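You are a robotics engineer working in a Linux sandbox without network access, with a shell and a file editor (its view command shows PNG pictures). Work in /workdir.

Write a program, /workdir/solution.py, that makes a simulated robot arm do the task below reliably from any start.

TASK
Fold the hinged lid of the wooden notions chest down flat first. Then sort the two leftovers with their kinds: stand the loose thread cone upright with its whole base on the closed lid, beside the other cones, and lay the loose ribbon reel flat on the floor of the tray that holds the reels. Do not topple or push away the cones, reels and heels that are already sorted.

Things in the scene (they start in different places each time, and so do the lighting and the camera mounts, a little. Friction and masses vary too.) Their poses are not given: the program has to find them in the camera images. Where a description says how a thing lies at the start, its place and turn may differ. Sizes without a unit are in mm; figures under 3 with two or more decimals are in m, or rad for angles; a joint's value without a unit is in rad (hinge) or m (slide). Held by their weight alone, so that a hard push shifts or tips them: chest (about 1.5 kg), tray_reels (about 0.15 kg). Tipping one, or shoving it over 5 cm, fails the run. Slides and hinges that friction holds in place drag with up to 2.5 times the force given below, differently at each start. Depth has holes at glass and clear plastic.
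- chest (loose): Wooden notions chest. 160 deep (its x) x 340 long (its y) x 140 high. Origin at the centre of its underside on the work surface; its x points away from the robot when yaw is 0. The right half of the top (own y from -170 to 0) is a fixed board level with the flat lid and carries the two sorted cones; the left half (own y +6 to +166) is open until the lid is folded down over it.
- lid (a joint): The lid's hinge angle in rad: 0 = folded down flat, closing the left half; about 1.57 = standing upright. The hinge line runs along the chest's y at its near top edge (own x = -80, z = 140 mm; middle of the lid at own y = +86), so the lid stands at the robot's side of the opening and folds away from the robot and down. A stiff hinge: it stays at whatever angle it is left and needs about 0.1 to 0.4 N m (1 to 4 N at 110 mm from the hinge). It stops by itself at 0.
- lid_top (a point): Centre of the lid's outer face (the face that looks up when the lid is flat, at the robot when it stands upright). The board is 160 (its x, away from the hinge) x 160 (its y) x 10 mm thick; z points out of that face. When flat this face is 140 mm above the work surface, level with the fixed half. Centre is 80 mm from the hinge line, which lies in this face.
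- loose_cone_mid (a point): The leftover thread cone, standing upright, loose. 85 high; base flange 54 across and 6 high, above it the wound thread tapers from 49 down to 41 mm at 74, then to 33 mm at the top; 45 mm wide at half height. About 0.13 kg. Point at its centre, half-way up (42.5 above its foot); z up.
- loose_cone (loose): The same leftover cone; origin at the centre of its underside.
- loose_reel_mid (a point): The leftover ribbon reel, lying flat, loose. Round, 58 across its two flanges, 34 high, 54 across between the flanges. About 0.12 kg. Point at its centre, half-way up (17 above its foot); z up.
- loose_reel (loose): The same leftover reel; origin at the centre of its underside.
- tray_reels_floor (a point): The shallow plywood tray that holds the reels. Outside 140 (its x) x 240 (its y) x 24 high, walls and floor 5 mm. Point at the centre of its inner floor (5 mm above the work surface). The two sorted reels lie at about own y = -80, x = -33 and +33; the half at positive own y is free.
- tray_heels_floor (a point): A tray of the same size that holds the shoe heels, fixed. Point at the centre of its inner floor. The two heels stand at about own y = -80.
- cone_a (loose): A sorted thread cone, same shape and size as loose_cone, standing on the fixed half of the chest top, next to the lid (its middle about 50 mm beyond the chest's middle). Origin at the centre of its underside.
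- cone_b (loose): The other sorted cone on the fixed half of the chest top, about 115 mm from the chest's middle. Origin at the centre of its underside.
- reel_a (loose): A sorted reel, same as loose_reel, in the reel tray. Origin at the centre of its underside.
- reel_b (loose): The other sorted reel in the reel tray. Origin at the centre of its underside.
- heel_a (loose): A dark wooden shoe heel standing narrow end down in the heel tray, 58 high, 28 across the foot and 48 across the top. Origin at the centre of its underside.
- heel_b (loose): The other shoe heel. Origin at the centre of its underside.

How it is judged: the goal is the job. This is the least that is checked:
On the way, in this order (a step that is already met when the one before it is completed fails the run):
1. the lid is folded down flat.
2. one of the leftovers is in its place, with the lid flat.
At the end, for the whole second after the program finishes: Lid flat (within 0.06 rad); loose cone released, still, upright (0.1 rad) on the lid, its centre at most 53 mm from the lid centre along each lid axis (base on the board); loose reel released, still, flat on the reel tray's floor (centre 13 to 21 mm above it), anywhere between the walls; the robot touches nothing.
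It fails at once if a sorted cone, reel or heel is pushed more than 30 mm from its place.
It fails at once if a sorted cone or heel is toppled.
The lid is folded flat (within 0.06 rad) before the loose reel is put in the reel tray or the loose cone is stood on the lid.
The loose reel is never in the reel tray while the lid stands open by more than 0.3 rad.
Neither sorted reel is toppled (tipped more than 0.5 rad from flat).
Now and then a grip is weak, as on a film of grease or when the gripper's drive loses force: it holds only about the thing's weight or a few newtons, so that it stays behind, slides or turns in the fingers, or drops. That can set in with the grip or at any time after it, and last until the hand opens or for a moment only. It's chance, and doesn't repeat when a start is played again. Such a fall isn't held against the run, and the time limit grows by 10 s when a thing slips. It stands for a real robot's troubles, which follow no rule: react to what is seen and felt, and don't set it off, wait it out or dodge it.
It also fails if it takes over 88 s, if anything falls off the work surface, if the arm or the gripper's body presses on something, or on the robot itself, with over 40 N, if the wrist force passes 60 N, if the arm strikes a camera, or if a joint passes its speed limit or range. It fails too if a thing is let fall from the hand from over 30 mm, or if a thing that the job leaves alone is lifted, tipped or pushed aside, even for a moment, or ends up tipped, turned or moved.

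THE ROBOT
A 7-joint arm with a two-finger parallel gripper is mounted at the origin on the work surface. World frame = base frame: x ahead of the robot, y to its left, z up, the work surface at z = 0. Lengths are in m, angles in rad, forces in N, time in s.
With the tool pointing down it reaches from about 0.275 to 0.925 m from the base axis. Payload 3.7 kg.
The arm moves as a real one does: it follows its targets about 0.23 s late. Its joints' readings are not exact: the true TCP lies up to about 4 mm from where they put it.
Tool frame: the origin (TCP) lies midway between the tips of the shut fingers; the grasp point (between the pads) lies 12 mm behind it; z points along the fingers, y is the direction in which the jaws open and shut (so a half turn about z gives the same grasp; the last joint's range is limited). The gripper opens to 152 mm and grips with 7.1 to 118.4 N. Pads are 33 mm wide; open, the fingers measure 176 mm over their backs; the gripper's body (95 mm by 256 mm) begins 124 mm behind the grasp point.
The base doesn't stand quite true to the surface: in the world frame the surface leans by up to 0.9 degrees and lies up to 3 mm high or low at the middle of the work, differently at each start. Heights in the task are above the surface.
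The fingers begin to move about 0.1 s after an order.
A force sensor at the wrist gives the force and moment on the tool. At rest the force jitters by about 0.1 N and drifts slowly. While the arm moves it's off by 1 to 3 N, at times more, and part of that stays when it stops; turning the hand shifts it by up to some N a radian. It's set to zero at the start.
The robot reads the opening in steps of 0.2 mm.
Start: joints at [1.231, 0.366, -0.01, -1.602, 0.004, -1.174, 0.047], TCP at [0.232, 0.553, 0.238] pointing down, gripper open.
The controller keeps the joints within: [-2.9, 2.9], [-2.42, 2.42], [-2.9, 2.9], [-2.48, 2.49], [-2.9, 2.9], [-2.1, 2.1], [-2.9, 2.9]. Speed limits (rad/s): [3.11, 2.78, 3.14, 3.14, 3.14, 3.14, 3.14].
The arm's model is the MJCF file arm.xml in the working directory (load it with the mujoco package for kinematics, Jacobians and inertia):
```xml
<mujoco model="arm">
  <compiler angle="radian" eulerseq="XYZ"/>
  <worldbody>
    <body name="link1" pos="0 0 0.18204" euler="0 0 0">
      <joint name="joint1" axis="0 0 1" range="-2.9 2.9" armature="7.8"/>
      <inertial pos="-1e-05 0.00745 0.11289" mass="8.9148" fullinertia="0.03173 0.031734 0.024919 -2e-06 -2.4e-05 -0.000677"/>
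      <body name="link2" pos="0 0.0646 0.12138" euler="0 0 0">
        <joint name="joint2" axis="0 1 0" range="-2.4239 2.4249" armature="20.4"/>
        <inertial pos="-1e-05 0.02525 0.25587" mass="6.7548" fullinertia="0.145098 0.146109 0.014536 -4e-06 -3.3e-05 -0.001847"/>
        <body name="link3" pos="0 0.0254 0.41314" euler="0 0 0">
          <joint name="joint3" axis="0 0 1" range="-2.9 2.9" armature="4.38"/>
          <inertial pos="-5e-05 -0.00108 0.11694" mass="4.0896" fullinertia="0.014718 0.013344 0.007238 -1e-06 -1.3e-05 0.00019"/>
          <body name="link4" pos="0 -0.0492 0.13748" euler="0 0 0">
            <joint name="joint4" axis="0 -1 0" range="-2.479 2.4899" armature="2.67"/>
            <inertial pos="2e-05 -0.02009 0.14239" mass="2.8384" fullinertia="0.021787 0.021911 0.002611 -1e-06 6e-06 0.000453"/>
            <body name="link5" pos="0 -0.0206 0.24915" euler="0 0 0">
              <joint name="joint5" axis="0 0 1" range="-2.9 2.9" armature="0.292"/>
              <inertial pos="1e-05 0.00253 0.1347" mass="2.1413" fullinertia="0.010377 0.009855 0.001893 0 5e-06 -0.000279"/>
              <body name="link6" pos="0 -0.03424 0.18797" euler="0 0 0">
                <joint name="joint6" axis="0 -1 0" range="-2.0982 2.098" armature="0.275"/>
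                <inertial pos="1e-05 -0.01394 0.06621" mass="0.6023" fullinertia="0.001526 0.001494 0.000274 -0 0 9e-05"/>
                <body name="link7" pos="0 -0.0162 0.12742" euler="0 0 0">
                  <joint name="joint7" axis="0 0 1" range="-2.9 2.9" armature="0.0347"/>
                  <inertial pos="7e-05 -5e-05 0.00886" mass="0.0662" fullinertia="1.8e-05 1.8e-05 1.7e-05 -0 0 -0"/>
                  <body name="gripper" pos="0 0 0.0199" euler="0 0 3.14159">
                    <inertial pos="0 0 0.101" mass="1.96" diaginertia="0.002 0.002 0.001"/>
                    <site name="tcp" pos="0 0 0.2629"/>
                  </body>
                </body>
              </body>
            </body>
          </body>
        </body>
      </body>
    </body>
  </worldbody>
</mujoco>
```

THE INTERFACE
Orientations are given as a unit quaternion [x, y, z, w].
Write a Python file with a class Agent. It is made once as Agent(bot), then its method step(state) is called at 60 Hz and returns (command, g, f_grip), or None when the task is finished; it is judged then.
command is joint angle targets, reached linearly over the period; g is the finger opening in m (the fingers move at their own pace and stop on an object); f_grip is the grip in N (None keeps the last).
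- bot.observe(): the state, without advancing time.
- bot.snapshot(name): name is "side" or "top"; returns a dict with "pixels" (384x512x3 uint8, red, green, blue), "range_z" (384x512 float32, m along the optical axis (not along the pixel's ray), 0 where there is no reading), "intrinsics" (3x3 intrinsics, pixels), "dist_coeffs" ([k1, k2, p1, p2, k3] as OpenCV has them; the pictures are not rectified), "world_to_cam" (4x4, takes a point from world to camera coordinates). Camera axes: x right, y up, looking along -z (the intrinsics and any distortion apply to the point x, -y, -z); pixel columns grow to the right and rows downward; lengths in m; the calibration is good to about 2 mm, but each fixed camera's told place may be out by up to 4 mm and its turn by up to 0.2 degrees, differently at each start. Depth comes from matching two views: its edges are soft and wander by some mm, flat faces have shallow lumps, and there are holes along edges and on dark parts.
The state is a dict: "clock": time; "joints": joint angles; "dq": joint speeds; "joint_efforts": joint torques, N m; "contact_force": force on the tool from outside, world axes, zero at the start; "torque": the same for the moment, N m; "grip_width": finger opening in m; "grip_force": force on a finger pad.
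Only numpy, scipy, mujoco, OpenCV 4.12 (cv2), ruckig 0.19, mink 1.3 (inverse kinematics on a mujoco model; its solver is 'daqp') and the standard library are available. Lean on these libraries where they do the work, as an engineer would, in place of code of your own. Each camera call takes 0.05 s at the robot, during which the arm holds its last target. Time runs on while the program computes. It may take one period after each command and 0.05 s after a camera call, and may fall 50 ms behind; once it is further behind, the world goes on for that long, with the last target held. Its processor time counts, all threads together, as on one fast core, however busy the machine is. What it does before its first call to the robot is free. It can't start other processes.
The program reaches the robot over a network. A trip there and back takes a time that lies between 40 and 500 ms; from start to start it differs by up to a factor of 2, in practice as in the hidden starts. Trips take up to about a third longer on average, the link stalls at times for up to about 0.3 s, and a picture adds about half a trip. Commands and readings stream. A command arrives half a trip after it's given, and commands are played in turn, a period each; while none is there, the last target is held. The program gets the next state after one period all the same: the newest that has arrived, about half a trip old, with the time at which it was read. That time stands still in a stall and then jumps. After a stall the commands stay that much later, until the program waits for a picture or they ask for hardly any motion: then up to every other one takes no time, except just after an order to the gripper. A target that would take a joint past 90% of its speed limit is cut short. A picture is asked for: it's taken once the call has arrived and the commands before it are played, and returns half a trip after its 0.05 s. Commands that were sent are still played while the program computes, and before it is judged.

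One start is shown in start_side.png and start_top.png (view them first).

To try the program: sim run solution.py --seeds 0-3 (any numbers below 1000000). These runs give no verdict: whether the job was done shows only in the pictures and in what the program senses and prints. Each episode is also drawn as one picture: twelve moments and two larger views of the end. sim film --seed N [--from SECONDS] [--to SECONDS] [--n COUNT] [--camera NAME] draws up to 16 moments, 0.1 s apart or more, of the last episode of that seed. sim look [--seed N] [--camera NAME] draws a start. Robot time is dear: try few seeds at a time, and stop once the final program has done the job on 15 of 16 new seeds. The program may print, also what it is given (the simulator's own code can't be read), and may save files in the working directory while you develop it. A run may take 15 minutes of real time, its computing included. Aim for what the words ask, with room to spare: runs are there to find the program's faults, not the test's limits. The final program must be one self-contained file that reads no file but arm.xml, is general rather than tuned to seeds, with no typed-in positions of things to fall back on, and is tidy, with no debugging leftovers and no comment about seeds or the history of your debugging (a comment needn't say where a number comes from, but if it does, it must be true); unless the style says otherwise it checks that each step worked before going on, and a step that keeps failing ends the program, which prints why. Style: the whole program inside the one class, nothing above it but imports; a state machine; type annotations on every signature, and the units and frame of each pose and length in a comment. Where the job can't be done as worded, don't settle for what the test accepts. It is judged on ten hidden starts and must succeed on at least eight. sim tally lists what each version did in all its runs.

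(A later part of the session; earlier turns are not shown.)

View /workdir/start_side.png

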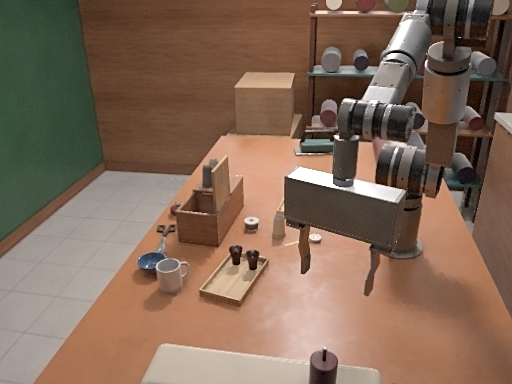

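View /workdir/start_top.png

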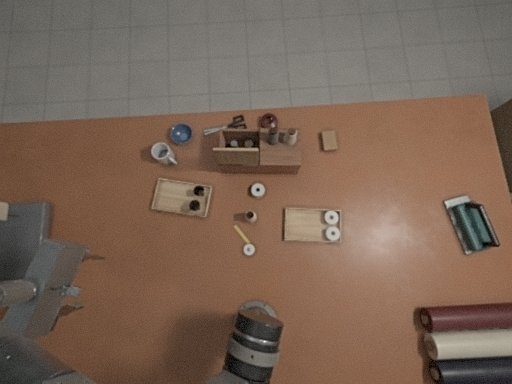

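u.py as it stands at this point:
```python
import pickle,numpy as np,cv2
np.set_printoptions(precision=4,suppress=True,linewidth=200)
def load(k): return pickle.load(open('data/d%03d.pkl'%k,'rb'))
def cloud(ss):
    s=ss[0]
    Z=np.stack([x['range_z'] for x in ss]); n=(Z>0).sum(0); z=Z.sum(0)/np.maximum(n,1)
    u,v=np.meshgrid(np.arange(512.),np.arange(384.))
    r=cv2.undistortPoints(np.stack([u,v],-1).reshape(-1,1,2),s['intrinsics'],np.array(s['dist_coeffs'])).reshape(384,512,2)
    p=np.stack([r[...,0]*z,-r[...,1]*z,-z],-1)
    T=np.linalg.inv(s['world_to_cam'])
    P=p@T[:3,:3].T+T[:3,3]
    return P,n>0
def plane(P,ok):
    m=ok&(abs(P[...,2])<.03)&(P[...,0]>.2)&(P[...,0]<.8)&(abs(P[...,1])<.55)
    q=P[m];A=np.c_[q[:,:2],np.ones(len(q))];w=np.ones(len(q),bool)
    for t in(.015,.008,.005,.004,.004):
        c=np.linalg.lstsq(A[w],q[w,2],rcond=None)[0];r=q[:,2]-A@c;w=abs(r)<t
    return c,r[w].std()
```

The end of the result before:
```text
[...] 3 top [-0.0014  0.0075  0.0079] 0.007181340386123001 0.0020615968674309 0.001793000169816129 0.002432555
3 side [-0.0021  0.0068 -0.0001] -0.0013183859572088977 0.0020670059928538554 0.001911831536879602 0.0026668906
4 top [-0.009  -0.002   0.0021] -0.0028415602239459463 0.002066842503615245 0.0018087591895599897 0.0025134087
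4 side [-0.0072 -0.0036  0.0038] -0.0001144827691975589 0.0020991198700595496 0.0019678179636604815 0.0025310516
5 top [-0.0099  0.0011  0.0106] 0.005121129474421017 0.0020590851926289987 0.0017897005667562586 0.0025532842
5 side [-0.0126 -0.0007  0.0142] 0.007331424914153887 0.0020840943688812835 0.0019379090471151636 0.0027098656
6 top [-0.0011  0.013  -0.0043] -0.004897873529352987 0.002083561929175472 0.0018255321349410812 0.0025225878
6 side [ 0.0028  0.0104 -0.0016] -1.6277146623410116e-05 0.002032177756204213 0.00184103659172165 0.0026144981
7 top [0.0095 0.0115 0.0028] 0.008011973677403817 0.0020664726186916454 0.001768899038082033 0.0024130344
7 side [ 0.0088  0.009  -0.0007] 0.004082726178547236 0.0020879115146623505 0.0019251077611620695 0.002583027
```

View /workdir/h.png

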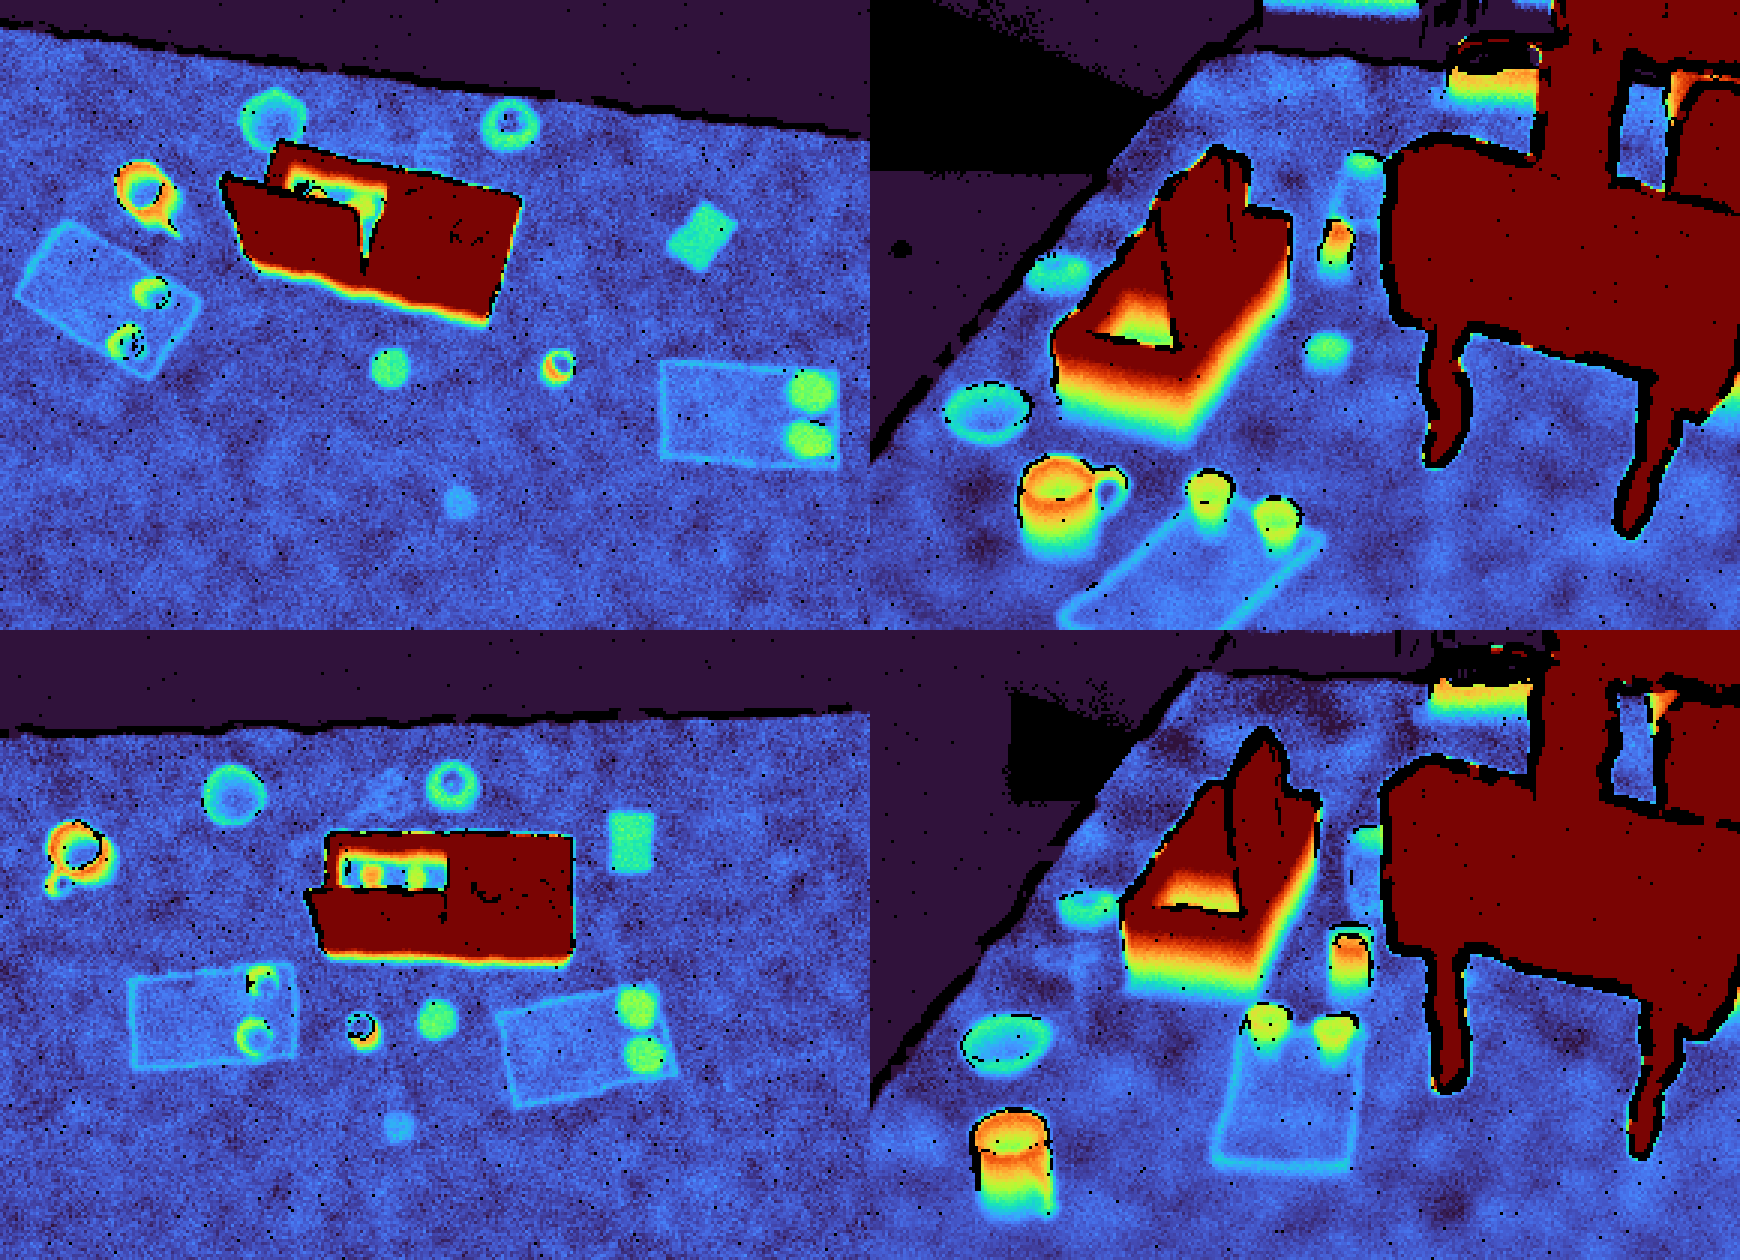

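```bash
cd /workdir; cat > v3.py <<'E'
from u import *
import mujoco
m=mujoco.MjModel.from_xml_path('arm.xml');D=mujoco.MjData(m)
ims=[]
for k in (3,5):
    d=load(k);D.qpos[:]=d['s']['joints'];mujoco.mj_forward(m,D)
    p=D.site_xpos[0];R=D.site_xmat[0].reshape(3,3);print(p,R)
    s=d['side'][0]
    img=np.mean([x['pixels'] for x in d['side']],0).astype(np.uint8)[...,::-1]
    y,z=np.meshgrid(np.arange(-.16,.16,.0004),np.arange(-.3,.03,.0004))
    W=p+y[...,None]*R[:,1]+z[...,None]*R[:,2]
    C=(W@s['world_to_cam'][:3,:3].T+s['world_to_cam'][:3,3])*[1,-1,-1]
    uv=cv2.projectPoints(C.reshape(-1,3),np.zeros(3),np.zeros(3),s['intrinsics'],np.array(s['dist_coeffs']))[0].reshape(*y.shape,2).astype('f4')
    o=cv2.remap(img,uv[...,0],uv[...,1],cv2.INTER_CUBIC)
    o[::50]=(0,255,0);o[:,::50]=(0,255,0);ims.append(o)
cv2.imwrite('h.png',np.hstack(ims))
E
python v3.py; python -c "
import mink,inspect,ruckig
print(inspect.signature(mink.solve_ik),inspect.signature(mink.FrameTask.__init__),inspect.signature(mink.Configuration.update), dir(ruckig.InputParameter))"
```

View /workdir/h.png

```text
[0.2322 0.5527 0.2378] [[ 0.3873  0.922  -0.0006]
 [ 0.922  -0.3873 -0.0014]
 [-0.0015 -0.0001 -1.    ]]
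[0.2322 0.5527 0.2378] [[ 0.3873  0.922  -0.0006]
 [ 0.922  -0.3873 -0.0014]
 [-0.0015 -0.0001 -1.    ]]
(configuration: mink.configuration.Configuration, tasks: Sequence[mink.tasks.task.BaseTask], dt: float, solver: str, damping: float = 1e-12, safety_break: bool = False, limits: Optional[Sequence[mink.limits.limit.Limit]] = None, constraints: Optional[Sequence[mink.tasks.task.Task]] = None, **kwargs) -> numpy.ndarray (self, frame_name: 'str | int', frame_type: 'str', position_cost: 'npt.ArrayLike', orientation_cost: 'npt.ArrayLike', gain: 'float' = 1.0, lm_damping: 'float' = 0.0) (self, q: numpy.ndarray | None = None) -> None ['__class__', '__delattr__', '__dir__', '__doc__', '__eq__', '__format__', '__ge__', '__getattribute__', '__getstate__', '__gt__', '__hash__', '__init__', '__init_subclass__', '__le__', '__lt__', '__module__', '__ne__', '__new__', '__reduce__', '__reduce_ex__', '__repr__', '__setattr__', '__sizeof__', '__str__', '__subclasshook__', 'control_interface', 'current_acceleration', 'current_position', 'current_velocity', 'degrees_of_freedom', 'duration_discretization', 'enabled', 'intermediate_positions', 'interrupt_calculation_duration', 'max_acceleration', 'max_jerk', 'max_position', 'max_velocity', 'min_acceleration', 'min_position', 'min_velocity', 'minimum_duration', 'per_dof_control_interface', 'per_dof_synchronization', 'per_section_max_acceleration', 'per_section_max_jerk', 'per_section_max_position', 'per_section_max_velocity', 'per_section_min_acceleration', 'per_section_min_position', 'per_section_min_velocity', 'per_section_minimum_duration', 'synchronization', 'target_acceleration', 'target_position', 'target_velocity', 'validate']
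```

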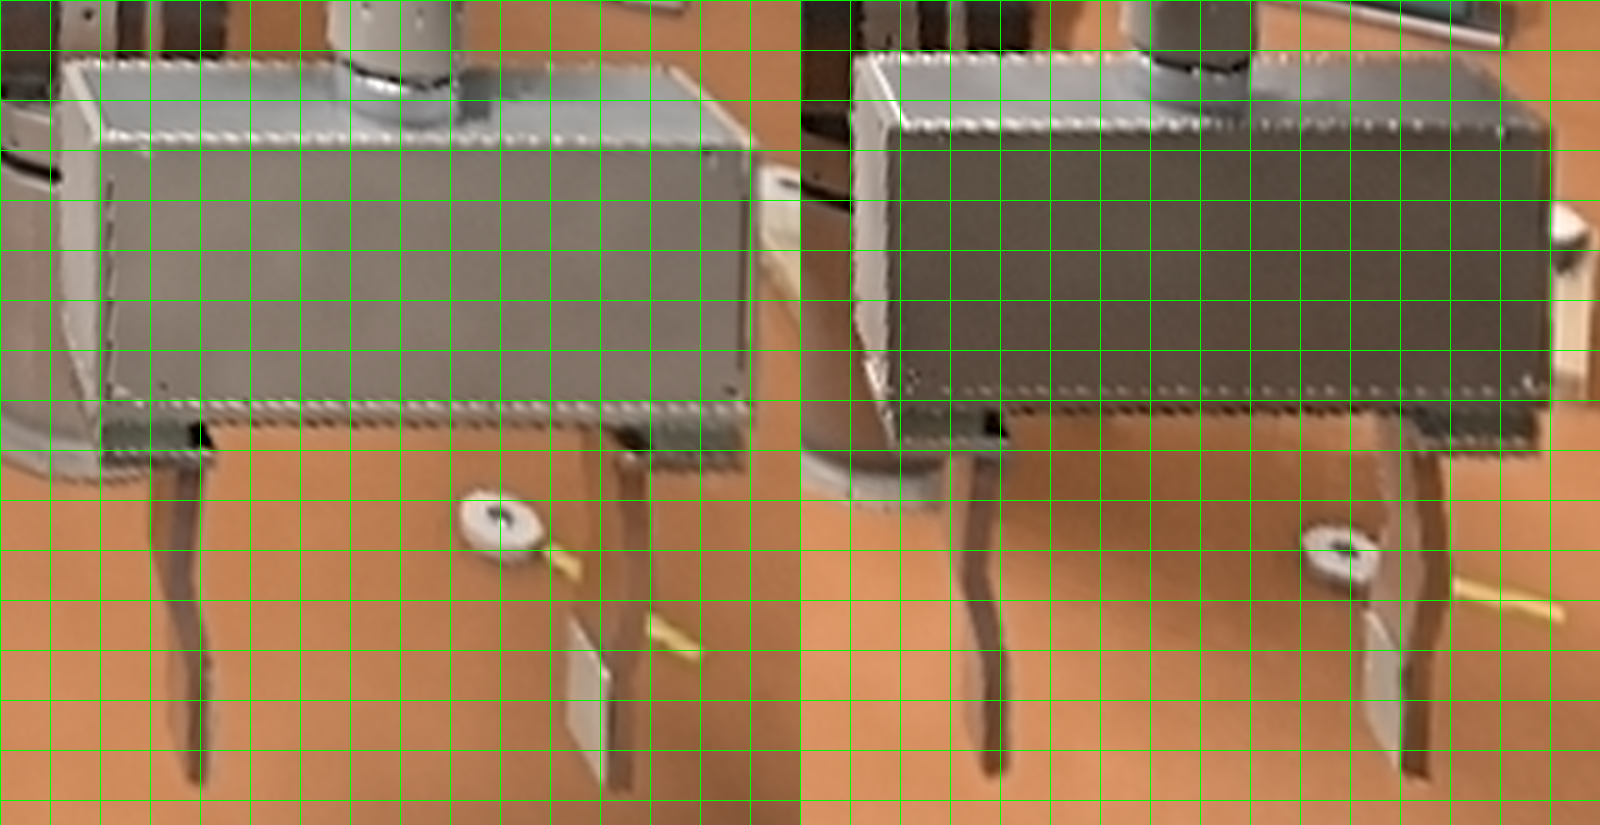

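```bash
cd /workdir; cat > p.py <<'E'
from u import *
from scipy.optimize import least_squares
from scipy import ndimage as ndi
def level(P,ok):
    c,_=plane(P,ok);P=P.copy();P[...,2]-=P[...,:2]@c[:2]+c[2]; return P
def box(p,half):
    d=abs(p)-half;return np.linalg.norm(np.maximum(d,0),axis=-1)+np.minimum(d.max(-1),0)
def local(P,pose):
    c,s=np.cos(pose[2]),np.sin(pose[2]);d=P[...,:2]-pose[:2]
    return np.stack([c*d[...,0]+s*d[...,1],-s*d[...,0]+c*d[...,1],P[...,2]],-1)
for k in range(8):
    d=load(k);V={}
    for n in('top','side'):
        P,ok=cloud(d[n][:2]);P=level(P,ok);ok&=(P[...,0]>.2)&(P[...,0]<.95)&(abs(P[...,1])<.62)&(P[...,2]<.33)&(P[...,2]>-.03);V[n]=(P,ok)
    P,ok=V['top'];h=P[...,2]
    lab,n=ndi.label(ok&(h>.11));i=np.argmax(np.bincount(lab[ok&(abs(h-.14)<.01)&(lab>0)]))
    q=P[(lab==i)&(abs(h-.14)<.012)][:,:2]
    (cx,cy),(a,b),ang=cv2.minAreaRect(q.astype('f4')*1000);yaw=np.radians(ang)+(np.pi/2 if a>b else 0);yaw=(yaw+np.pi/2)%np.pi-np.pi/2
    pose=np.array([cx/1e3,cy/1e3,yaw]);print(k,'rect',pose,sorted((round(a),round(b))))
    for n in V:
        P,ok=V[n];L=local(P,pose);m=ok&(abs(L[...,0])<.1)&(abs(L[...,1])<.19)&(L[...,2]>.02)&(L[...,2]<.125)&((L[...,0]<-.06)|(L[...,1]>.155)&(n=='side'))
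        q=P[m]
        r=least_squares(lambda x:np.r_[box(local(q,x)[:,:2],np.array([.08,.17])),(x-pose)*[.3,.3,.03]],pose,loss='cauchy',f_scale=.003)
        L=local(P,r.x);m=ok&(L[...,2]>.165)&(abs(L[...,1]-.086)<.06)&(abs(L[...,0])<.18)
        an=np.arctan2(L[m][:,2]-.14,L[m][:,0]+.08)
        m2=ok&(abs(L[...,0])<.06)&(abs(L[...,1]+.085)<.07)&(abs(L[...,2]-.14)<.012)
        print('  ',n,len(q),(r.x-pose)*[1e3,1e3,57.3],'lid',np.percentile(an,[25,50,75]),'top',np.median(L[m2][:,2]))
    P,ok=V['top'];h=P[...,2];L=local(P,pose);rgb=d['top'][0]['pixels'].astype(float)
    m=ok&(h>.024)&(box(L[...,:2],np.array([.08,.17]))>.012)&(h<.13)
    lab,n=ndi.label(m,np.ones((3,3)))
    for i in range(1,n+1):
        b=lab==i
        if b.sum()<25:continue
        f=ndi.binary_fill_holes(b)
        q=P[b];c=np.median(rgb[b],0);(cx,cy),(a,bb),ang=cv2.minAreaRect(q[:,:2].astype('f4')*1000)
        print('     ',b.sum(),f.sum(),round(cx),round(cy),sorted((round(a),round(bb))),np.percentile(q[:,2],[25,50,95])*1e3//1,c,round(1-c.min()/c.max(),2))
E
python p.py
```

```text
0 rect [ 0.6657  0.0889 -0.1277] [164, 353]
   top 510 [ 0.1836 -3.3279  0.3806] lid [1.4017 1.4144 1.4248] top 0.14057633170575914
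   side 1982 [-0.3291 -7.0489 -0.3043] lid [1.4138 1.4245 1.4358] top 0.14077729002263178
      115 116 851 283 [78, 95] [26. 29. 34.] [80. 82. 91.] 0.12
      147 218 883 -72 [74, 78] [27. 30. 35.] [83. 49. 44.] 0.47
      293 354 692 437 [76, 141] [39. 53. 71.] [127. 111. 104.] 0.18
      229 229 747 -371 [57, 89] [27. 28. 31.] [135. 111.  88.] 0.35
      73 73 557 412 [34, 48] [33. 39. 51.] [43. 35. 23.] 0.47
      76 76 480 434 [32, 54] [30. 38. 50.] [54.5 42.  28.5] 0.48
      122 122 492 51 [47, 53] [30. 32. 35.] [188. 181. 176.] 0.06
      80 102 523 -183 [42, 46] [30. 38. 67.] [129.5 109.   92.5] 0.29
      175 175 538 -542 [59, 65] [34. 38. 42.] [168. 163. 158.] 0.06
      157 157 470 -541 [50, 62] [33. 37. 42.] [165. 162. 156.] 0.05
1 rect [ 0.6186 -0.0108  0.0326] [160, 335]
   top 427 [ 3.9234  1.8912 -0.1647] lid [1.555  1.5693 1.5812] top 0.14106177150047122
   side 1414 [ 5.7434 -4.1825 -0.6922] lid [1.5728 1.6085 1.6222] top 0.1426909238989792
      114 114 872 282 [72, 89] [26. 29. 37.] [53. 61. 74.] 0.28
      147 203 827 -142 [69, 73] [28. 31. 38.] [97. 65. 61.] 0.37
      339 403 758 417 [90, 122] [36. 52. 74.] [118. 109. 103.] 0.13
      222 222 782 -366 [61, 85] [28. 29. 33.] [134. 111.  91.] 0.32
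      27 27 725 136 [37, 86] [ 34.  39. 105.] [161. 128. 109.] 0.32
      100 118 544 220 [49, 53] [37. 47. 70.] [109.  85.  69.] 0.37
      78 78 483 -438 [41, 51] [31. 38. 48.] [53.5 40.  29. ] 0.46
      142 142 450 294 [51, 62] [32. 35. 39.] [193.  191.5 183. ] 0.05
      109 109 459 -17 [48, 48] [31. 33. 37.] [129. 125. 118.] 0.09
      72 72 406 -436 [37, 43] [33. 39. 48.] [54. 43. 32.] 0.41
      143 143 387 277 [52, 54] [33. 36. 41.] [190. 187. 179.] 0.06
2 rect [0.6627 0.0102 0.1393] [165, 339]
   top 530 [-0.5379 -0.7873 -0.0976] lid [1.425  1.4396 1.4509] top 0.14055606373126164
   side 1234 [  3.412  -10.108   -0.8855] lid [1.4505 1.4739 1.5033] top 0.13838527565798242
      134 191 856 -80 [68, 70] [27. 29. 34.] [78.  48.  43.5] 0.44
      114 115 864 310 [72, 96] [26. 29. 35.] [ 84.   96.5 109. ] 0.23
      196 201 770 -379 [52, 88] [26. 27. 31.] [152. 123. 100.] 0.34
      275 353 703 345 [93, 112] [39. 54. 71.] [137. 128. 119.] 0.13
      75 75 595 -446 [38, 49] [31. 39. 49.] [65. 54. 43.] 0.34
      66 66 531 -465 [38, 51] [31. 37. 52.] [67.  58.5 49. ] 0.27
      146 146 570 365 [53, 58] [33. 37. 41.] [176. 176. 166.] 0.06
      69 69 516 24 [43, 51] [34. 39. 62.] [147. 123. 104.] 0.29
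      117 117 470 -153 [47, 52] [30. 33. 37.] [174. 171. 161.] 0.07
      157 157 503 365 [56, 57] [31. 34. 38.] [190. 189. 177.] 0.07
3 rect [ 0.7082 -0.003  -0.1492] [164, 338]
   top 564 [-0.2415 -1.5888 -0.0196] lid [1.5887 1.5989 1.6056] top 0.13945905963897998
   side 1921 [ 0.0007 -1.4973  0.0625] lid [1.5652 1.5863 1.608 ] top 0.14168569078060253
      97 97 899 317 [80, 95] [26. 27. 32.] [ 78.  91. 103.] 0.24
      142 198 885 -141 [72, 74] [27. 30. 35.] [81.  50.5 46. ] 0.43
      277 347 701 342 [80, 121] [39. 53. 72.] [142. 136. 125.] 0.12
      222 223 741 -389 [54, 87] [27. 28. 32.] [148. 121.  98.] 0.34
      75 75 596 296 [39, 55] [30. 37. 47.] [60. 49. 38.] 0.37
      87 107 571 114 [44, 50] [34. 43. 68.] [116.  95.  79.] 0.32
      135 135 562 -449 [54, 56] [32. 37. 41.] [177. 175. 171.] 0.03
      118 118 540 -181 [48, 54] [30. 32. 37.] [185. 180. 175.] 0.05
      76 77 519 283 [44, 46] [31. 39. 49.] [51.5 43.5 33. ] 0.36
      157 157 498 -442 [55, 62] [34. 37. 41.] [174. 172. 166.] 0.05
4 rect [ 0.7025 -0.1271 -0.1393] [166, 337]
   top 533 [-0.8482  3.0389  0.2524] lid [1.4492 1.4646 1.4803] top 0.14087073558324817
   side 1679 [0.0591 2.4525 0.5069] lid [1.4018 1.4305 1.4501] top 0.13620745243187282
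      179 234 855 -41 [103, 159] [29. 33. 76.] [60. 36. 32.] 0.47
      97 98 852 253 [77, 96] [26. 28. 33.] [ 80.  89. 101.] 0.21
      221 221 785 -373 [60, 85] [28. 29. 34.] [137. 114.  93.] 0.32
      311 375 742 425 [84, 128] [41. 53. 74.] [146. 138. 132.] 0.1
      80 80 650 347 [45, 50] [32. 39. 50.] [66. 55. 45.] 0.32
      62 62 591 320 [32, 46] [33. 39. 50.] [52.5 42.  30. ] 0.43
      88 88 562 -16 [44, 51] [33. 42. 67.] [165.5 141.5 122.5] 0.26
      151 151 498 -494 [52, 59] [33. 37. 42.] [196. 192. 188.] 0.04
      111 111 483 46 [44, 52] [31. 33. 37.] [203. 197. 193.] 0.05
      156 156 435 -480 [54, 59] [35. 38. 42.] [197.  193.5 187. ] 0.05
5 rect [ 0.6875  0.0781 -0.0308] [166, 358]
   top 580 [ -0.681  -13.4005  -0.4666] lid [1.5869 1.5999 1.6099] top 0.1407187640519851
   side 1817 [ -1.1357 -10.408   -0.9648] lid [1.5561 1.5902 1.6073] top 0.1454462434843991
      112 112 845 299 [78, 94] [27. 28. 34.] [76. 81. 87.] 0.13
      159 228 821 -99 [75, 117] [29. 31. 95.] [94. 61. 51.] 0.46
      246 246 725 -340 [63, 90] [27. 29. 33.] [160.  132.5 105. ] 0.34
      301 374 714 369 [84, 112] [37. 53. 72.] [143. 131. 122.] 0.15
      29 29 670 -109 [8, 84] [ 48.  85. 123.] [158. 118.  90.] 0.43
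      71 103 531 -45 [43, 49] [32. 42. 64.] [184. 155. 132.] 0.28
      134 134 510 210 [51, 55] [30. 33. 36.] [187. 177. 169.] 0.1
      75 75 491 362 [38, 48] [30. 38. 50.] [80. 60. 46.] 0.43
      149 149 448 -418 [53, 56] [34. 36. 39.] [215. 207. 199.] 0.07
      82 82 414 357 [37, 47] [32. 37. 49.] [72.  57.  43.5] 0.4
      166 166 382 -427 [54, 58] [34. 38. 42.] [213. 206. 197.] 0.08
6 rect [ 0.631  -0.069  -0.0589] [160, 328]
   top 451 [ 1.526   1.6426 -0.9223] lid [1.4586 1.4687 1.4789] top 0.14125615903122482
   side 1611 [ 5.9228 -0.2121 -0.3488] lid [1.4495 1.4714 1.5023] top 0.1379576918424283
      137 197 831 -80 [72, 73] [29. 31. 37.] [91. 59. 55.] 0.4
      113 113 835 261 [79, 96] [25. 28. 33.] [ 75.  87. 100.] 0.25
      229 229 733 -347 [58, 88] [28. 30. 33.] [140. 117.  93.] 0.34
      336 413 739 484 [108, 115] [41. 54. 74.] [139. 127. 118.] 0.15
      30 30 743 -7 [33, 105] [35. 53. 97.] [129.5  98.   78. ] 0.4
      68 68 542 210 [41, 47] [31. 37. 49.] [59.5 49.5 39. ] 0.34
      145 145 476 -336 [54, 55] [33. 38. 42.] [184. 180. 175.] 0.05
      113 113 470 -46 [48, 49] [31. 33. 37.] [194. 188. 183.] 0.06
      62 62 452 56 [40, 47] [32. 44. 66.] [123.5 102.   83. ] 0.33
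      75 75 457 221 [46, 52] [30. 34. 45.] [73. 59. 44.] 0.4
      138 138 410 -343 [53, 54] [32. 35. 38.] [183. 179. 174.] 0.05
7 rect [ 0.6612  0.0508 -0.0446] [162, 344]
   top 547 [ 3.6369 -3.5324 -2.0082] lid [1.5658 1.5788 1.5939] top 0.1401765077094824
   side 1951 [ 9.8496 -2.2178 -1.9509] lid [1.5291 1.5447 1.5687] top 0.13961325005391573
      111 111 853 252 [79, 97] [26. 28. 34.] [80. 81. 89.] 0.1
      145 204 850 -71 [68, 74] [28. 31. 36.] [98. 67. 64.] 0.35
      311 373 732 402 [99, 112] [37. 50. 72.] [116. 107.  99.] 0.15
      26 29 784 213 [41, 54] [33. 38. 97.] [129.5 115.  109.5] 0.15
      228 228 812 -364 [61, 87] [27. 29. 33.] [139. 117.  94.] 0.32
      151 151 545 362 [56, 61] [34. 37. 42.] [187. 182. 178.] 0.05
      153 153 476 360 [53, 60] [32. 36. 41.] [182. 177. 172.] 0.05
      104 104 533 -543 [47, 59] [29. 35. 49.] [56.  43.5 32. ] 0.43
      74 74 437 37 [46, 51] [31. 41. 59.] [107.   86.5  73. ] 0.32
      128 128 440 -157 [50, 51] [30. 32. 36.] [185. 180. 177.] 0.04
      84 84 470 -541 [34, 52] [34. 40. 52.] [43.  32.  24.5] 0.43
```

```bash
cd /workdir; cat > solution.py <<'E'
import time
from collections.abc import Callable, Generator
from types import SimpleNamespace

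import cv2
import mink
import mujoco
import numpy as np
import ruckig
from scipy import ndimage
from scipy.optimize import least_squares, minimize
from scipy.spatial.transform import Rotation


class Agent:
    Motion = Generator[None, None, bool]
    State = Generator[None, None, str]

    DT = 1 / 60
    CHEST_HALF = np.array([0.080, 0.170])
    CHEST_TOP = 0.140
    LID_Y = 0.086
    PAD_HALF = 0.0165
    LOOKOUT = np.array([0.22, -0.36, 0.27])

    def __init__(self, bot: object) -> None:
        self.bot = bot
        self.model = mujoco.MjModel.from_xml_path("arm.xml")
        self.arm = mink.Configuration(self.model)
        self.probe = mink.Configuration(self.model)
        self.tool_task = mink.FrameTask("tcp", "site", 1.0, 0.5)
        self.posture_task = mink.PostureTask(self.model, [0, 0, 0.02, 0, 0, 0, 0])
        self.posture_task.set_target(np.zeros(7))
        self.limits = [mink.ConfigurationLimit(self.model, min_distance_from_limits=0.04)]
        self.sensed = bot.observe()
        self.arm.update(np.array(self.sensed["joints"]))
        self.surface = np.eye(4)
        self.rays = {}
        self.opening = self.sensed["grip_width"]
        self.grip = 30.0
        self.routine = self._survey()

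    def step(self, state: dict) -> tuple[np.ndarray, float, float] | None:
        self.sensed = state
        while self.routine is not None:
            try:
                next(self.routine)
                return self.arm.q, self.opening, self.grip
            except StopIteration as finished:
                self.routine = None if finished.value == "end" else getattr(self, "_" + finished.value)()
        return None

    # motion
    @staticmethod
    def _attitude(pose: np.ndarray) -> np.ndarray:
        return Rotation.from_euler("ZY", [pose[3], np.pi + pose[4]]).as_matrix()

    def _solve(self, arm: mink.Configuration, pose: np.ndarray, rounds: int) -> float:
        target = np.eye(4)
        target[:3, :3], target[:3, 3] = self._attitude(pose), pose[:3]
        self.tool_task.set_target(mink.SE3.from_matrix(self.surface @ target))
        for _ in range(rounds):
            speed = mink.solve_ik(arm, [self.tool_task, self.posture_task], 1.0, "daqp", damping=1e-4, limits=self.limits)
            arm.integrate_inplace(speed, 1.0)
        return float(np.linalg.norm(self.tool_task.compute_error(arm)))

    def _tool(self) -> np.ndarray:
        self.probe.update(np.array(self.sensed["joints"]))
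        return np.linalg.inv(self.surface) @ self.probe.get_transform_frame_to_world("tcp", "site").as_matrix()

    def _command(self, pose: np.ndarray) -> None:
        self.pose = np.array(pose, float)
        self._solve(self.arm, self.pose, 2)

    def _follow(self, path: Callable[[float], np.ndarray], length: float, speed: float, accel: float) -> Motion:
        goal = ruckig.InputParameter(1)
        goal.current_position, goal.target_position = [0.0], [max(length, 1e-4)]
        goal.max_velocity, goal.max_acceleration, goal.max_jerk = [speed], [accel], [8 * accel]
        profile = ruckig.Trajectory(1)
        ruckig.Ruckig(1).calculate(goal, profile)
        for tick in range(1, int(profile.duration / self.DT) + 2):
            self._command(path(profile.at_time(min(tick * self.DT, profile.duration))[0][0] / goal.target_position[0]))
            yield
        return True

    def _move(self, pose: np.ndarray, speed: float = 0.5, accel: float = 1.5) -> Motion:
        start, change = self.pose, pose - self.pose
        length = np.linalg.norm(change * [1, 1, 1, 0.25, 0.4])
        return (yield from self._follow(lambda share: start + share * change, length, speed, accel))

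    def _wait(self, seconds: float) -> Motion:
        end = self.sensed["clock"] + seconds
        while self.sensed["clock"] < end:
            yield
        return True

    # vision
    def _cloud(self, name: str, count: int) -> SimpleNamespace:
        shots = [self.bot.snapshot(name) for _ in range(count)]
        shot = shots[0]
        if name not in self.rays:
            grid = np.dstack(np.meshgrid(np.arange(512.0), np.arange(384.0)))
            flat = cv2.undistortPoints(grid.reshape(-1, 1, 2), np.array(shot["intrinsics"]), np.array(shot["dist_coeffs"])).reshape(grid.shape)
            self.rays[name] = np.dstack([flat[..., 0], -flat[..., 1], -np.ones(grid.shape[:2])]).astype(np.float32)
        depths = np.array([s["range_z"] for s in shots])
        readings = (depths > 0).sum(0)
        depth = depths.sum(0) / np.maximum(readings, 1)
        camera = np.linalg.inv(shot["world_to_cam"] @ self.surface)
        points = (self.rays[name] * depth[..., None]) @ camera[:3, :3].T + camera[:3, 3]
        return SimpleNamespace(points=points, valid=readings > 0, shots=shots)

    @staticmethod
    def _plane(view: SimpleNamespace) -> np.ndarray:
        p = view.points[view.valid][::5]
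        p = p[(abs(p[:, 2]) < 0.03) & (abs(p[:, 0] - 0.5) < 0.3) & (abs(p[:, 1]) < 0.55)]
        basis, keep = np.c_[p[:, :2], np.ones(len(p))], np.ones(len(p), bool)
        for band in (0.015, 0.008, 0.005, 0.004, 0.004):
            plane = np.linalg.lstsq(basis[keep], p[keep, 2], rcond=None)[0]
            keep = abs(p[:, 2] - basis @ plane) < band
        return plane

    @staticmethod
    def _local(points: np.ndarray, place: np.ndarray) -> np.ndarray:
        c, s = np.cos(place[2]), np.sin(place[2])
        return (points[..., :2] - place[:2]) @ np.array([[c, -s], [s, c]])

    @staticmethod
    def _placed(points: np.ndarray, place: np.ndarray) -> np.ndarray:
        c, s = np.cos(place[2]), np.sin(place[2])
        return np.asarray(points) @ np.array([[c, s], [-s, c]]) + place[:2]

    @staticmethod
    def _outside(points: np.ndarray, half: np.ndarray) -> np.ndarray:
        return (abs(points) - half).max(-1)

    def _survey(self) -> State:
        top, side = self._cloud("top", 1), self._cloud("side", 1)
        planes = [self._plane(top), self._plane(side)]
        a, b, c = np.mean(planes, 0)
        for v, pl in zip((top, side), planes):
            v.points[..., 2] -= v.points[..., :2] @ pl[:2] + pl[2]
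            p = v.points
            v.valid &= (p[..., 0] > .2) & (p[..., 0] < .95) & (abs(p[..., 1]) < .62) & (p[..., 2] < .33)
        self.surface[:3, :3] = Rotation.from_rotvec([b, -a, 0]).as_matrix()
        self.surface[2, 3] = np.clip(c + .55 * a, -.003, .003) - .55 * a
        tool = self._tool()
        self.pose = np.r_[tool[:3, 3], np.arctan2(-tool[0, 1], tool[1, 1]), 0]
        h = top.points[..., 2]
        lab, _ = ndimage.label(top.valid & (h > .11))
        i = np.argmax(np.bincount(lab[(abs(h - .14) < .01) & (lab > 0)]))
        q = top.points[(lab == i) & (abs(h - .14) < .012)][:, :2]
        (cx, cy), (a, b), ang = cv2.minAreaRect(q.astype('f4') * 1000)
        yaw = np.radians(ang) + (np.pi / 2 if a > b else 0)
        guess = np.array([cx / 1e3, cy / 1e3, (yaw + np.pi / 2) % np.pi - np.pi / 2])
        P = np.vstack([v.points[v.valid] for v in (top, side)])
        L = self._local(P, guess)
        w = P[(self._outside(L, self.CHEST_HALF) < .02) & (abs(P[:, 2] - .07) < .05) & ((L[:, 0] < -.06) | (L[:, 1] > .155))]
        self.chest = least_squares(lambda x: np.r_[self._outside(self._local(w, x), self.CHEST_HALF), (x - guess) * [.3, .3, .03]], guess, loss='cauchy', f_scale=.003).x
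        L = self._local(P, self.chest)
        m = (P[:, 2] > .165) & (abs(L[:, 1] - .086) < .06) & (abs(L[:, 0]) < .18)
        self.lid = np.median(np.arctan2(P[m, 2] - .14, L[m, 0] + .08))
        print(self.chest, self.lid, self.pose, self.sensed['clock'])
        yield
        return "fold"

    def _fold(self) -> State:
        yaw = self.chest[2] + np.pi * np.round((self.pose[3] - self.chest[2]) / np.pi)
        first, last = self.lid + 0.25, 0.12

        def arc(share: float) -> np.ndarray:
            angle = first + share * (last - first)
            radius = np.interp(angle, [0.6, self.lid], [0.12, 0.143])
            xy = self._placed([radius * np.cos(angle) - 0.08 - self.PAD_HALF, self.LID_Y - 0.01], self.chest)
            return np.r_[xy, self.CHEST_TOP + radius * np.sin(angle), yaw, 0]

        self.opening = 0.01
        before = arc(0)
        before[:2] -= 0.03 * np.array([np.cos(self.chest[2]), np.sin(self.chest[2])])
        yield from self._move(before)
        yield from self._move(arc(0))
        yield from self._wait(.5)
        self.mark = 'arc'
        yield from self._follow(arc, 0.13 * (first - last), 0.06, 0.4)
        yield from self._wait(.5)
        self.mark = 'press'
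        while self.sensed['contact_force'][2] < 14 and self.pose[2] > .12:
            self._command(self.pose - [0, 0, .006 * self.DT, 0, 0])
            yield
        self.mark = 'up'
        yield from self._move(self.pose + [0, 0, .13, 0, 0])
        yield from self._move(np.r_[self.LOOKOUT, yaw - 1., 0])
        yield from self._wait(.5)
        self._cloud("top", 2), self._cloud("side", 2)
        return "end"
E
cat > devtail.py <<'E'


import pickle, os
Base = Agent
class Spy:
    def __init__(self, bot): self.bot=bot; self.shots=[]; self.t=0
    def observe(self): return self.bot.observe()
    def snapshot(self, n):
        s=self.bot.snapshot(n); self.shots.append((self.t,n,s)); return s
class Agent(Base):
    def __init__(self, bot):
        self.spy=Spy(bot); self.log=[]; self.mark=''
        super().__init__(self.spy)
        self.tag='%.4f'%abs(self.sensed['joint_efforts'][1])
    def step(self, s):
        self.spy.t=s['clock']
        try: r=super().step(s)
        except Exception:
            import traceback; print(traceback.format_exc()); r=None
        self.log.append((s,np.array(getattr(self,'pose',np.zeros(5))),self._tool()[:3,3],getattr(self.routine,'__name__','')+self.mark,self.opening,self.arm.q))
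        if r is None:
            pickle.dump(dict(log=self.log,shots=self.spy.shots),open('logs/%s.pkl'%self.tag,'wb')); print('LOG',self.tag)
        return r
E
mkdir -p logs; cat solution.py devtail.py > dev.py; sim run dev.py --seeds 0-2
cat > lg.py <<'E'
import pickle,sys,numpy as np
np.set_printoptions(precision=1,suppress=True,linewidth=200,formatter={'float':lambda x:'%6.1f'%x})
L=pickle.load(open('logs/%s.pkl'%sys.argv[1],'rb'))['log']
a,b,n=float(sys.argv[2]),float(sys.argv[3]),int(sys.argv[4])
for s,p,t,m,o,q in L[::n]:
    if a<=s['clock']<=b: print('%.2f'%s['clock'],m,p[:3]*1e3,'err',(t-p[:3])*1e3,'F',s['contact_force'],'T',np.array(s['torque'])*10,'w %.1f/%.0f g %.1f'%(s['grip_width']*1e3,o*1e3,s['grip_force']))
E
```

```text
seed 0: ran (15.99 s)
  peaks (forces smoothed over 0.04 s; joint_speed as a share of its limit): {'wrist_N': 30.12, 'joint_speed': 0.33}
  printed:
    [ 0.70775676 -0.00391585 -0.14925405] 1.5979126491063678 [ 0.231705    0.55423306  0.23054856 -1.9684863   0.        ] 0.0
    LOG 50.0684
seed 1: ran (15.07 s)
  peaks (forces smoothed over 0.04 s; joint_speed as a share of its limit): {'wrist_N': 29.16, 'joint_speed': 0.34}
  printed:
    [ 6.63840153e-01 -2.88146344e-04  1.33025338e-01] 1.4427074802259374 [ 0.22932073  0.55243282  0.23762517 -1.96849265  0.        ] 0.0
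    LOG 65.9986
seed 2: ran (15.52 s)
  peaks (forces smoothed over 0.04 s; joint_speed as a share of its limit): {'wrist_N': 29.82, 'joint_speed': 0.36}
  printed:
    [ 0.66614483  0.08220075 -0.12218903] 1.426466328328986 [ 0.23348417  0.55536893  0.23298794 -1.96847489  0.        ] 0.0
    LOG 67.2186
seed 0 drawn, picture: /workdir/pics/film_11_0.png
seed 1 drawn, picture: /workdir/pics/film_11_1.png
seed 2 drawn, picture: /workdir/pics/film_11_2.png
3 run
```

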